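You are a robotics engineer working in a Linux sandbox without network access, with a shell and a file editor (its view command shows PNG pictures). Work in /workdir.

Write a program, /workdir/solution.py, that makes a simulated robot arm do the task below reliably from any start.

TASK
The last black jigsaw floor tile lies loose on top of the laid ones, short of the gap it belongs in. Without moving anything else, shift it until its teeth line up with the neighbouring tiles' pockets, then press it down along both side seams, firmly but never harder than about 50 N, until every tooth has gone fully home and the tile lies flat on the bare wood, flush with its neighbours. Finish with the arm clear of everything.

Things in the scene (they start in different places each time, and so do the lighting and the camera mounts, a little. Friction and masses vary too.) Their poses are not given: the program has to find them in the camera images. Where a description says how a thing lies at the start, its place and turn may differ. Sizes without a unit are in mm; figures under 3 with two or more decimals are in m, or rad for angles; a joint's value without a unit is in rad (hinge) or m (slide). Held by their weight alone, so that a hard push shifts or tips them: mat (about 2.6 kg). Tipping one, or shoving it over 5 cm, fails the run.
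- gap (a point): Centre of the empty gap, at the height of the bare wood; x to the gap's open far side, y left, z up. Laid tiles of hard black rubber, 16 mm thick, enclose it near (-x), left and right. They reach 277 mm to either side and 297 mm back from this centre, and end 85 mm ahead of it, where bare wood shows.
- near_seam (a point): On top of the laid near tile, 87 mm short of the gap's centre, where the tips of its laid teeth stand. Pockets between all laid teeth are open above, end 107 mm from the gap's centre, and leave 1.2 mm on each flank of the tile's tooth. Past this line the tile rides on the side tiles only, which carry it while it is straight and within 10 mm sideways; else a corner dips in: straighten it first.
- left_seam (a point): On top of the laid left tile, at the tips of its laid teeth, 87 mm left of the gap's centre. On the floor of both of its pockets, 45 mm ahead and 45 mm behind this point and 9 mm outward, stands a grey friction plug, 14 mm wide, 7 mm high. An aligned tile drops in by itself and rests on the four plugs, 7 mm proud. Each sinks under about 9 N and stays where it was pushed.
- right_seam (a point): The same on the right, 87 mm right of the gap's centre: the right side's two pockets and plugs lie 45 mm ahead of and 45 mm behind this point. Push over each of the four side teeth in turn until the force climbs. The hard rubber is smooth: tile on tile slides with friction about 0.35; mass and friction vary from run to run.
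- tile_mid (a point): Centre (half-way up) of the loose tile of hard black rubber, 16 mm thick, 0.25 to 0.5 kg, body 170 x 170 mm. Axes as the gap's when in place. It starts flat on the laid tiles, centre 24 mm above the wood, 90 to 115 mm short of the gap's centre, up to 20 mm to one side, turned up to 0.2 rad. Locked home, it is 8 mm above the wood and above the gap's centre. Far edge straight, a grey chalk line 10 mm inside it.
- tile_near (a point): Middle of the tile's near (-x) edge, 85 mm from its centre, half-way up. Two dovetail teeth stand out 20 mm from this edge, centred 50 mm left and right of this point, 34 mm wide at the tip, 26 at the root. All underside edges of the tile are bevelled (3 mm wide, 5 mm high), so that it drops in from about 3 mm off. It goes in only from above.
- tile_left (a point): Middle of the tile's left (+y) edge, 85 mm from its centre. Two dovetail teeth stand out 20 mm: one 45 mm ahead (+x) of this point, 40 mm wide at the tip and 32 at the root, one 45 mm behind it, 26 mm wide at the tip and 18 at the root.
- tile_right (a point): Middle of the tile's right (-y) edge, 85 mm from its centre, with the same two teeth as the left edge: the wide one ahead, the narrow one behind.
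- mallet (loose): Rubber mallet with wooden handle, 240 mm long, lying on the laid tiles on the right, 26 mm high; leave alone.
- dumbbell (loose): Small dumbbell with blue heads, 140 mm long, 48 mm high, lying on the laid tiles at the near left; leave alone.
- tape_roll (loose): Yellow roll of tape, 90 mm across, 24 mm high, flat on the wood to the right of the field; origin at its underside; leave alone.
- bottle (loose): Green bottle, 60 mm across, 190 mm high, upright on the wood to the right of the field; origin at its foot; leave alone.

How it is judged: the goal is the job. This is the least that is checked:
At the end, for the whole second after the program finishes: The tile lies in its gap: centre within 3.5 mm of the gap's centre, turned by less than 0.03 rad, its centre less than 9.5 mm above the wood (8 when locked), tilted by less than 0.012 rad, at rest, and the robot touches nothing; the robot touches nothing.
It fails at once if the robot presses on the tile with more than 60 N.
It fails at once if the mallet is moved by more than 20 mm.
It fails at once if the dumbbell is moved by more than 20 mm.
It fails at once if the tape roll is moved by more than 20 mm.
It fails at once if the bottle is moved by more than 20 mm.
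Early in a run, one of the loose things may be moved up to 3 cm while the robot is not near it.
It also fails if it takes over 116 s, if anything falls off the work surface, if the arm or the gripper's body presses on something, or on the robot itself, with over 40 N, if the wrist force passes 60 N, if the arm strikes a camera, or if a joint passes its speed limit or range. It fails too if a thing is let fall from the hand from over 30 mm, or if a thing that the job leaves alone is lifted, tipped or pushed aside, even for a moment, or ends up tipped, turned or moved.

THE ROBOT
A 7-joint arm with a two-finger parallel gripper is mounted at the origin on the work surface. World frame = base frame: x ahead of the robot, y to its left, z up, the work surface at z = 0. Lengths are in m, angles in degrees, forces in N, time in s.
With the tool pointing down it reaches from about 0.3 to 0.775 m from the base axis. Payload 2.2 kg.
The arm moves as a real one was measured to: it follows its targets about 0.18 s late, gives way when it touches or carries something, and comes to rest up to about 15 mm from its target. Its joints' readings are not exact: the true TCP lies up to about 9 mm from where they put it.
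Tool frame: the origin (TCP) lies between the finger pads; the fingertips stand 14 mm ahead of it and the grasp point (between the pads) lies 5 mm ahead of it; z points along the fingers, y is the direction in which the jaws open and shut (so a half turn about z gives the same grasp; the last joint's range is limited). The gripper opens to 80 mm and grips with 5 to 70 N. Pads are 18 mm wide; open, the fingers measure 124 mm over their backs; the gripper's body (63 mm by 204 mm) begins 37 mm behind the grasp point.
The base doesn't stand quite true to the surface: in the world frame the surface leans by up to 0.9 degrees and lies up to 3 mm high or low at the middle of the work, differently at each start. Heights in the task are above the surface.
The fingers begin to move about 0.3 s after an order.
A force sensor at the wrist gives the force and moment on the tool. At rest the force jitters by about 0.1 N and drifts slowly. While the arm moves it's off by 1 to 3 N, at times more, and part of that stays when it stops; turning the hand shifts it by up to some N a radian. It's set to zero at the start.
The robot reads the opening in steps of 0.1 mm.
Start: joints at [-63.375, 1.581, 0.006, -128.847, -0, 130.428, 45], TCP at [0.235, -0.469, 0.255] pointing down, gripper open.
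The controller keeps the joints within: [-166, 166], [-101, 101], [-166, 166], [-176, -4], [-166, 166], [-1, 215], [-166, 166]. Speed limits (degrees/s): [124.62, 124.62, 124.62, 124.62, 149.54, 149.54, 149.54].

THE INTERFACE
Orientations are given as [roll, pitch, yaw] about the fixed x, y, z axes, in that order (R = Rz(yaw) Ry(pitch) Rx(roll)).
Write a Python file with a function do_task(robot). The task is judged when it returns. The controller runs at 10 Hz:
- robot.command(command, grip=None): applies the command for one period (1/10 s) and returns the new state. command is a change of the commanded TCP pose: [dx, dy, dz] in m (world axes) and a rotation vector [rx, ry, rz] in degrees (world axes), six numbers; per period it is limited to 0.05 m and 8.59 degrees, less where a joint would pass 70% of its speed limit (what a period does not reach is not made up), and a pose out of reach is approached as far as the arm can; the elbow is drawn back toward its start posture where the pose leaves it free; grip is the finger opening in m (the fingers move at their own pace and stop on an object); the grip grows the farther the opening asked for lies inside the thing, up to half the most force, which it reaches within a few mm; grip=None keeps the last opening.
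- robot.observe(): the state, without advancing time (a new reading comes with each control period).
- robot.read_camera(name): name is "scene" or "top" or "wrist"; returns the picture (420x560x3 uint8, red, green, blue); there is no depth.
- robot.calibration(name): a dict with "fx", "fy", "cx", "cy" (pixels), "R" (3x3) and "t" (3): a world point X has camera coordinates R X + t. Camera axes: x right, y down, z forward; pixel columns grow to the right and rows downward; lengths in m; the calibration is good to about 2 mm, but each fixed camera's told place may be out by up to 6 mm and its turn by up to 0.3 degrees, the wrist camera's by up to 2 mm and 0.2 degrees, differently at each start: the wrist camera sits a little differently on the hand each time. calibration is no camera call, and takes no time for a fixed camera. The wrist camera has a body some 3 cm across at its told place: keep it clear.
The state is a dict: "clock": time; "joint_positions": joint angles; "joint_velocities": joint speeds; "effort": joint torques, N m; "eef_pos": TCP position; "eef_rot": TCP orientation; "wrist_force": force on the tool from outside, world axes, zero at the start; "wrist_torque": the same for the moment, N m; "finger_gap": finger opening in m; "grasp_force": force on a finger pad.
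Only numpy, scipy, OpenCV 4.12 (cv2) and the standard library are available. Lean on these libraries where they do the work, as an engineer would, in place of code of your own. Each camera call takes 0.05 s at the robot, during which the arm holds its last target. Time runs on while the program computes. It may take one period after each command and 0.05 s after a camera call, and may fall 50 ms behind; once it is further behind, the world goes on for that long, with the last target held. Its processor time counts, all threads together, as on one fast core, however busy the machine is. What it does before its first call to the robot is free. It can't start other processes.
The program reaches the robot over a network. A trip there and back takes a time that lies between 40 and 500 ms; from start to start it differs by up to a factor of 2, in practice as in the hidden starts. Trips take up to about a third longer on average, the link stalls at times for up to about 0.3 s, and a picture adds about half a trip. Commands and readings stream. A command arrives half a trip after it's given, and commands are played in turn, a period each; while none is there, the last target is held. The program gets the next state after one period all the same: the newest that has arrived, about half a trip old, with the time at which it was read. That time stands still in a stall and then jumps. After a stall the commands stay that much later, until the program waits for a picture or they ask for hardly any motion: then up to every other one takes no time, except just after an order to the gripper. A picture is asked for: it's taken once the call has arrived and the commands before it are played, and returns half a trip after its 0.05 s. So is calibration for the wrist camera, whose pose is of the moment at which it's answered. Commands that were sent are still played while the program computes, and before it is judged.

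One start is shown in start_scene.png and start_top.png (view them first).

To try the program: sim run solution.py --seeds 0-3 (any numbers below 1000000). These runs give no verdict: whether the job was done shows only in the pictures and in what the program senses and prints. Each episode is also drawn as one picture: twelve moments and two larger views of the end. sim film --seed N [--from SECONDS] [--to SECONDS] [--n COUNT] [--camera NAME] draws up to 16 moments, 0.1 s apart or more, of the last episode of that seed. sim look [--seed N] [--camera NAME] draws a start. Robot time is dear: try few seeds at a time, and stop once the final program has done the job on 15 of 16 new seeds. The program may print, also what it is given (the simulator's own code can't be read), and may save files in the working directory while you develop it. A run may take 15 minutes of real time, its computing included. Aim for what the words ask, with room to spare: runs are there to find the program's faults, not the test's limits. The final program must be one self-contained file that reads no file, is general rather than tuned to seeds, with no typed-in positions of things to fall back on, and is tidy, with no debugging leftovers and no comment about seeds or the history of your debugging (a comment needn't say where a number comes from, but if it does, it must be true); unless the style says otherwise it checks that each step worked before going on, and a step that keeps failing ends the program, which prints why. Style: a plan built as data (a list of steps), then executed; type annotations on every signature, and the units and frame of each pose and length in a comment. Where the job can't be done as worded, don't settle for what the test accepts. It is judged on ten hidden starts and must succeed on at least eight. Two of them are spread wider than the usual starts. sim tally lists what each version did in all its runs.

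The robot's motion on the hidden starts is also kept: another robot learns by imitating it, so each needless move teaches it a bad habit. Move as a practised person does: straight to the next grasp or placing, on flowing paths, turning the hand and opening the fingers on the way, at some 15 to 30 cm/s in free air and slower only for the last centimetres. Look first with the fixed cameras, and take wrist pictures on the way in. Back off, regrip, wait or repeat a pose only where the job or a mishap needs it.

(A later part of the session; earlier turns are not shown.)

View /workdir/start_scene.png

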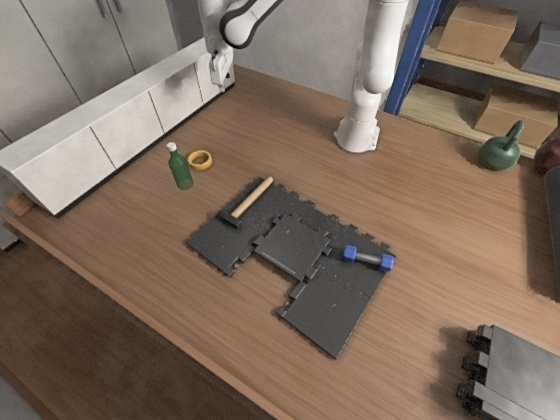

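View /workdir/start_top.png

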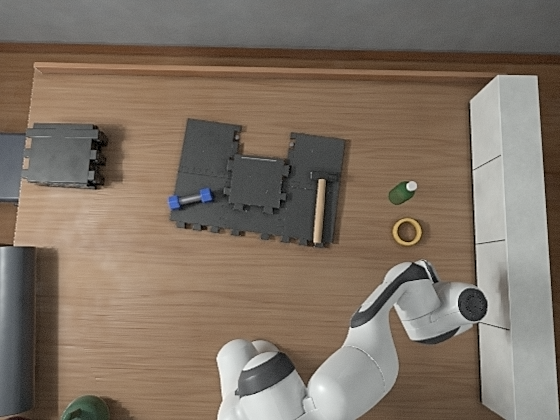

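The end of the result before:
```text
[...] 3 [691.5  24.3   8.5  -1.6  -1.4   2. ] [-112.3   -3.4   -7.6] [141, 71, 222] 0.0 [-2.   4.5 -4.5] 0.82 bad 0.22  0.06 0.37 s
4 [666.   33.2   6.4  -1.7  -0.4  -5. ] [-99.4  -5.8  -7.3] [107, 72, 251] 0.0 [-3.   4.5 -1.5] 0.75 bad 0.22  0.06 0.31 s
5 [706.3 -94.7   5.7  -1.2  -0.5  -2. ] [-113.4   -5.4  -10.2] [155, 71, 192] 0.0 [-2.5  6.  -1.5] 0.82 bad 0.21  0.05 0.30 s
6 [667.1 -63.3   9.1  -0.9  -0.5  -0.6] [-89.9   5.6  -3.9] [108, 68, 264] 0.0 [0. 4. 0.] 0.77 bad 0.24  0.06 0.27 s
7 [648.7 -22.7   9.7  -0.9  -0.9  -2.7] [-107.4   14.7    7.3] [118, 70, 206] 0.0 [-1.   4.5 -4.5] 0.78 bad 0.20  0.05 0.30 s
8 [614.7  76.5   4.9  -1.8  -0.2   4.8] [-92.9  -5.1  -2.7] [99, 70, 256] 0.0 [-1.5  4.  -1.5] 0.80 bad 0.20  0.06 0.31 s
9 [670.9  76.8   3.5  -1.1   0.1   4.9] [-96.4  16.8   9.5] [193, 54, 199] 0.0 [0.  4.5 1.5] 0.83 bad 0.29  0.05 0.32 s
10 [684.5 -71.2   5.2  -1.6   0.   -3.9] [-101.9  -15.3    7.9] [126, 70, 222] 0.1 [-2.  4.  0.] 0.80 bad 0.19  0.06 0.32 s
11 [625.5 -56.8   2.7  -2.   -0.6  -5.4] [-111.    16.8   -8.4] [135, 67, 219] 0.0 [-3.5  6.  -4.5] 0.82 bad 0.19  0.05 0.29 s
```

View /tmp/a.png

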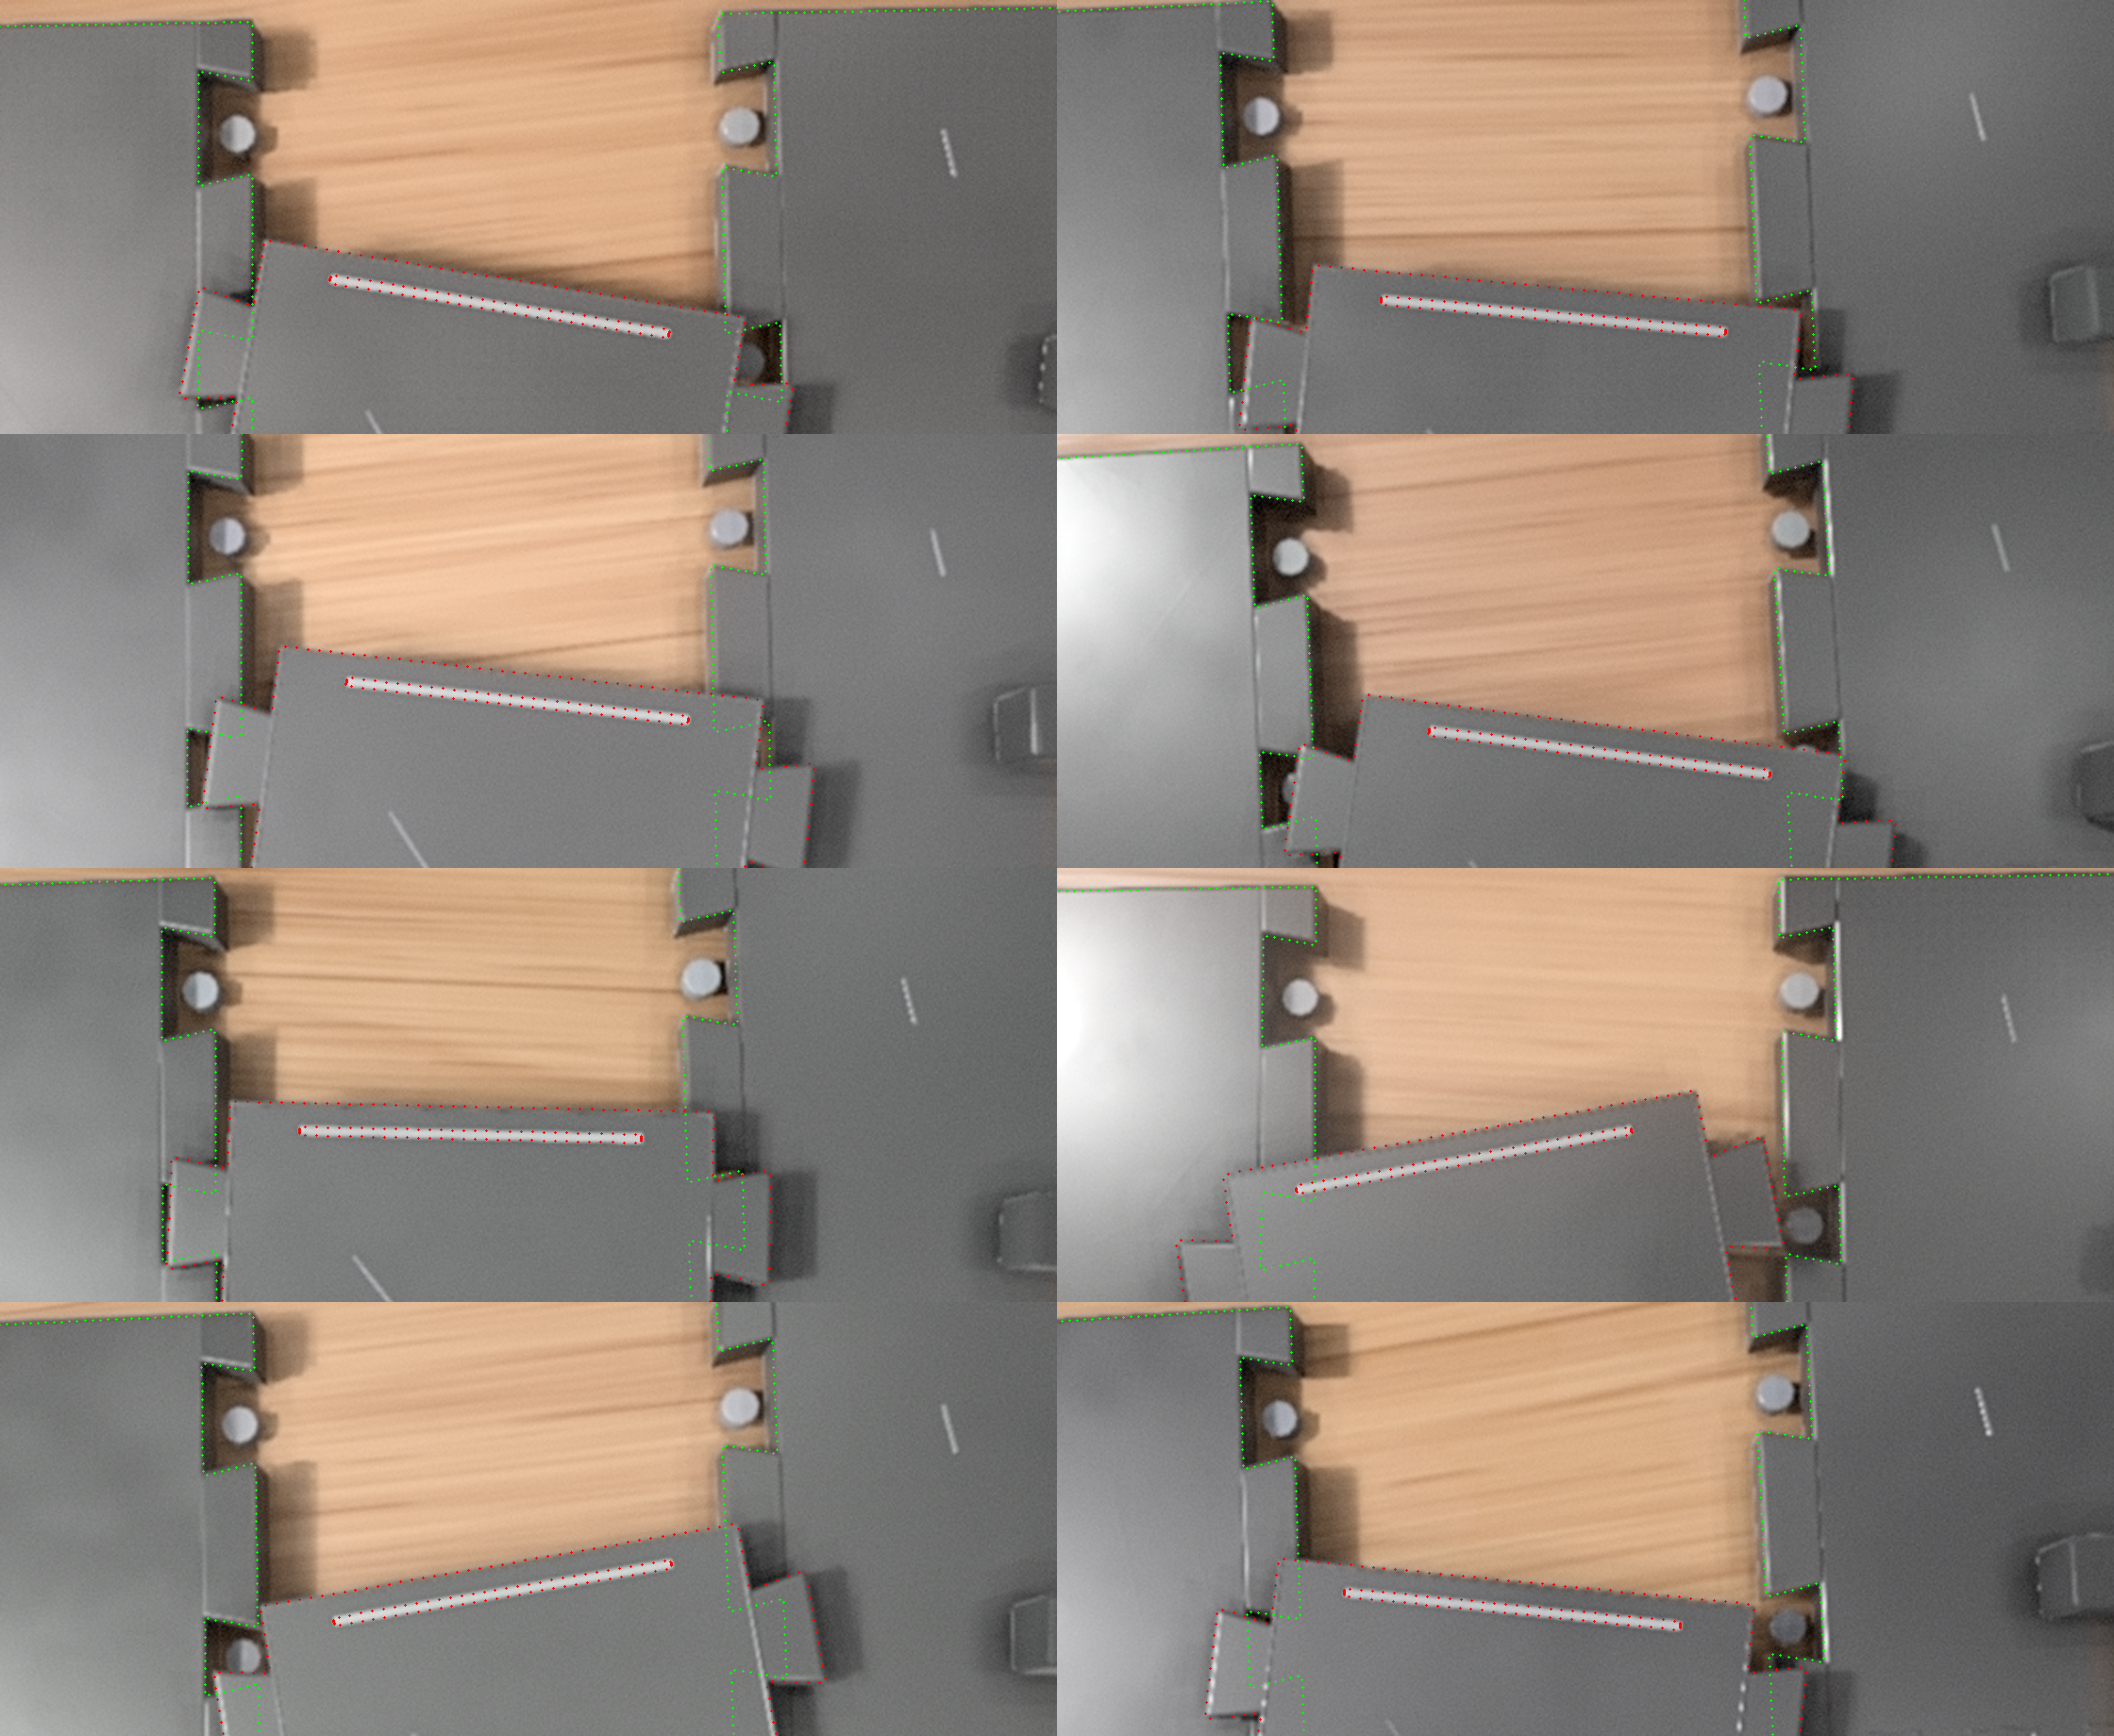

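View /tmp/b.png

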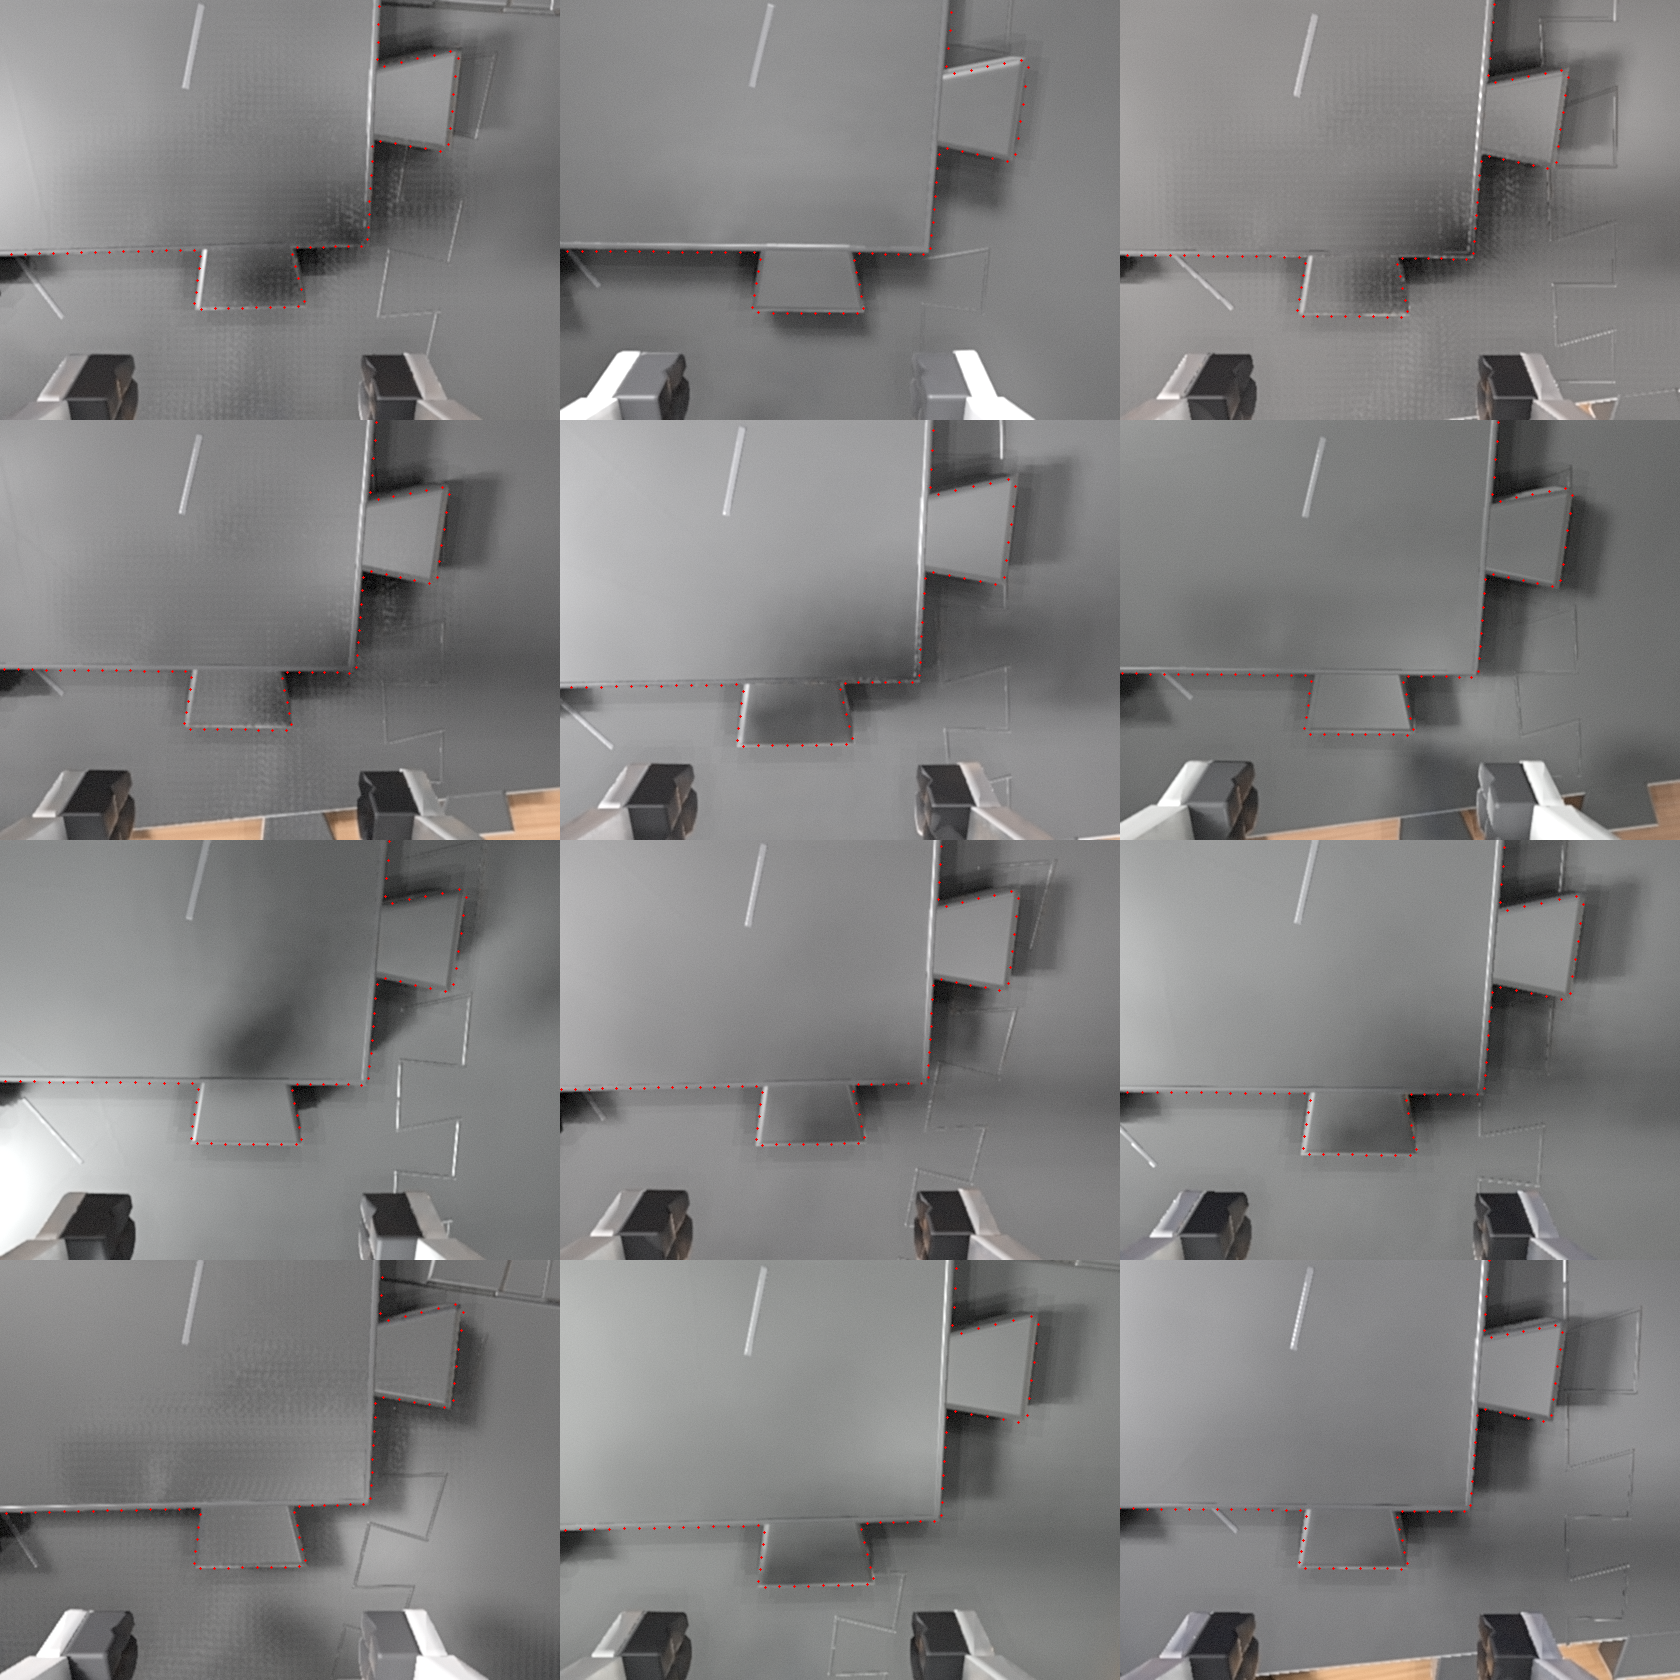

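```bash
cd /workdir; cat > dev/statics.py <<'E'
import numpy as np
from scipy.optimize import linprog
H=np.array([(x,s*y) for x,y in((82,82),(62,102),(-55,102),(-82,82),(-102,64)) for s in(1,-1)]);PL=np.array([(-45,96),(45,96),(45,-96),(-45,-96)])
row=lambda p:np.c_[np.ones(len(p)),p]
def press(h,f,p,F,W):
    c=np.r_[F*np.r_[1,p]+[W,0,0],f]
    A=np.r_[np.c_[-row(H),np.zeros((10,4))],np.c_[-row(PL),-np.eye(4)]]
    r=linprog(c,A,np.r_[np.zeros(10),-h],bounds=[(None,None)]*3+[(0,None)]*4);return h-r.x[3:],r.x[:3]
rng=np.random.default_rng(0)
O={'NL FL FR NR':[0,1,2,3],'NL NR FR FL':[0,3,2,1],'NR NL FL FR':[3,0,1,2],'NR FR FL NL':[3,2,1,0]}
for F in(32,38,43):
 for px,py in((45,78),(37,78),(45,88)):
  out=[]
  for n,o in O.items():
    w=[]
    for k in range(40):
        f=rng.uniform(8,12)*rng.uniform(.9,1.1,4);W=rng.uniform(2.5,5);h=np.full(4,7.)
        for i in o: h,_=press(h,f,np.sign(PL[i])*(px,py)+rng.uniform(-1,1,2)*(5,3),F,W)
        z=press(h,f*100,np.zeros(2),0,W)[1];w.append((z[0],np.hypot(*z[1:])))
    w=np.array(w);out.append('%s z%.2f tilt%.4f'%(n,*w.max(0)))
  print(F,px,py,' | '.join(out))
E
python3 dev/statics.py
```

```text
32 45 78 NL FL FR NR z2.13 tilt0.0199 | NL NR FR FL z1.67 tilt0.0180 | NR NL FL FR z1.67 tilt0.0180 | NR FR FL NL z2.13 tilt0.0178
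32 37 78 NL FL FR NR z2.13 tilt0.0199 | NL NR FR FL z1.67 tilt0.0180 | NR NL FL FR z1.67 tilt0.0180 | NR FR FL NL z2.13 tilt0.0178
32 45 88 NL FL FR NR z2.13 tilt0.0199 | NL NR FR FL z1.67 tilt0.0180 | NR NL FL FR z1.67 tilt0.0180 | NR FR FL NL z2.13 tilt0.0178
38 45 78 NL FL FR NR z2.13 tilt0.0199 | NL NR FR FL z1.67 tilt0.0180 | NR NL FL FR z1.67 tilt0.0180 | NR FR FL NL z2.13 tilt0.0178
38 37 78 NL FL FR NR z0.47 tilt0.0041 | NL NR FR FL z0.72 tilt0.0068 | NR NL FL FR z0.72 tilt0.0064 | NR FR FL NL z1.44 tilt0.0124
38 45 88 NL FL FR NR z2.13 tilt0.0199 | NL NR FR FL z1.67 tilt0.0180 | NR NL FL FR z1.24 tilt0.0095 | NR FR FL NL z1.34 tilt0.0122
43 45 78 NL FL FR NR z0.47 tilt0.0041 | NL NR FR FL z0.72 tilt0.0064 | NR NL FL FR z1.67 tilt0.0180 | NR FR FL NL z1.64 tilt0.0142
43 37 78 NL FL FR NR z0.46 tilt0.0041 | NL NR FR FL z0.26 tilt0.0032 | NR NL FL FR z0.22 tilt0.0012 | NR FR FL NL z0.34 tilt0.0032
43 45 88 NL FL FR NR z0.99 tilt0.0107 | NL NR FR FL z0.38 tilt0.0037 | NR NL FL FR z0.80 tilt0.0066 | NR FR FL NL z0.44 tilt0.0039
```

```bash
cd /workdir; sed -i '/^for F in/,$d' dev/statics.py; cat >> dev/statics.py <<'E'
for F in(36,42):
 for nx,ny,fx,fy in((38,78,38,78),(33,78,33,78),(38,82,35,92),(33,80,33,90),(28,78,30,80),(40,90,40,92)):
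  out=[]
  for n,o in list(O.items())[:3]:
    w=[];rng=np.random.default_rng(0)
    for k in range(40):
        f=rng.uniform(8,12)*rng.uniform(.9,1.1,4);W=rng.uniform(2.5,5);h=np.full(4,7.)
        for i in o: h,_=press(h,f,np.sign(PL[i])*((fx,fy) if PL[i][0]>0 else (nx,ny))+rng.uniform(-1,1,2)*(5,3),F,W)
        z=press(h,f*100,np.zeros(2),0,W)[1];w.append((z[0],np.hypot(*z[1:])))
    w=np.array(w);out.append('%s z%.2f tilt%.4f n%d'%(n,*w.max(0),(w[:,0]>.3).sum()))
  print(F,nx,ny,fx,fy,' | '.join(out))
E
python3 dev/statics.py
```

```text
36 38 78 38 78 NL FL FR NR z1.14 tilt0.0082 n22 | NL NR FR FL z0.72 tilt0.0064 n10 | NR NL FL FR z0.72 tilt0.0064 n9
36 33 78 33 78 NL FL FR NR z0.47 tilt0.0041 n10 | NL NR FR FL z0.58 tilt0.0050 n2 | NR NL FL FR z0.72 tilt0.0064 n3
36 38 82 35 92 NL FL FR NR z1.14 tilt0.0082 n17 | NL NR FR FL z0.72 tilt0.0064 n3 | NR NL FL FR z0.72 tilt0.0064 n5
36 33 80 33 90 NL FL FR NR z0.47 tilt0.0040 n8 | NL NR FR FL z0.58 tilt0.0050 n2 | NR NL FL FR z0.38 tilt0.0025 n2
36 28 78 30 80 NL FL FR NR z0.34 tilt0.0025 n2 | NL NR FR FL z0.22 tilt0.0026 n0 | NR NL FL FR z0.22 tilt0.0012 n0
36 40 90 40 92 NL FL FR NR z1.34 tilt0.0100 n20 | NL NR FR FL z0.58 tilt0.0050 n10 | NR NL FL FR z0.75 tilt0.0066 n10
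42 38 78 38 78 NL FL FR NR z0.39 tilt0.0041 n7 | NL NR FR FL z0.22 tilt0.0026 n0 | NR NL FL FR z0.22 tilt0.0012 n0
42 33 78 33 78 NL FL FR NR z0.32 tilt0.0025 n1 | NL NR FR FL z0.10 tilt0.0010 n0 | NR NL FL FR z0.10 tilt0.0010 n0
42 38 82 35 92 NL FL FR NR z0.34 tilt0.0032 n2 | NL NR FR FL z0.12 tilt0.0010 n0 | NR NL FL FR z0.10 tilt0.0008 n0
42 33 80 33 90 NL FL FR NR z0.26 tilt0.0025 n0 | NL NR FR FL z0.10 tilt0.0008 n0 | NR NL FL FR z0.10 tilt0.0008 n0
42 28 78 30 80 NL FL FR NR z0.26 tilt0.0025 n0 | NL NR FR FL z0.07 tilt0.0006 n0 | NR NL FL FR z0.06 tilt0.0004 n0
42 40 90 40 92 NL FL FR NR z0.34 tilt0.0032 n5 | NL NR FR FL z0.28 tilt0.0029 n0 | NR NL FL FR z0.28 tilt0.0017 n0
```

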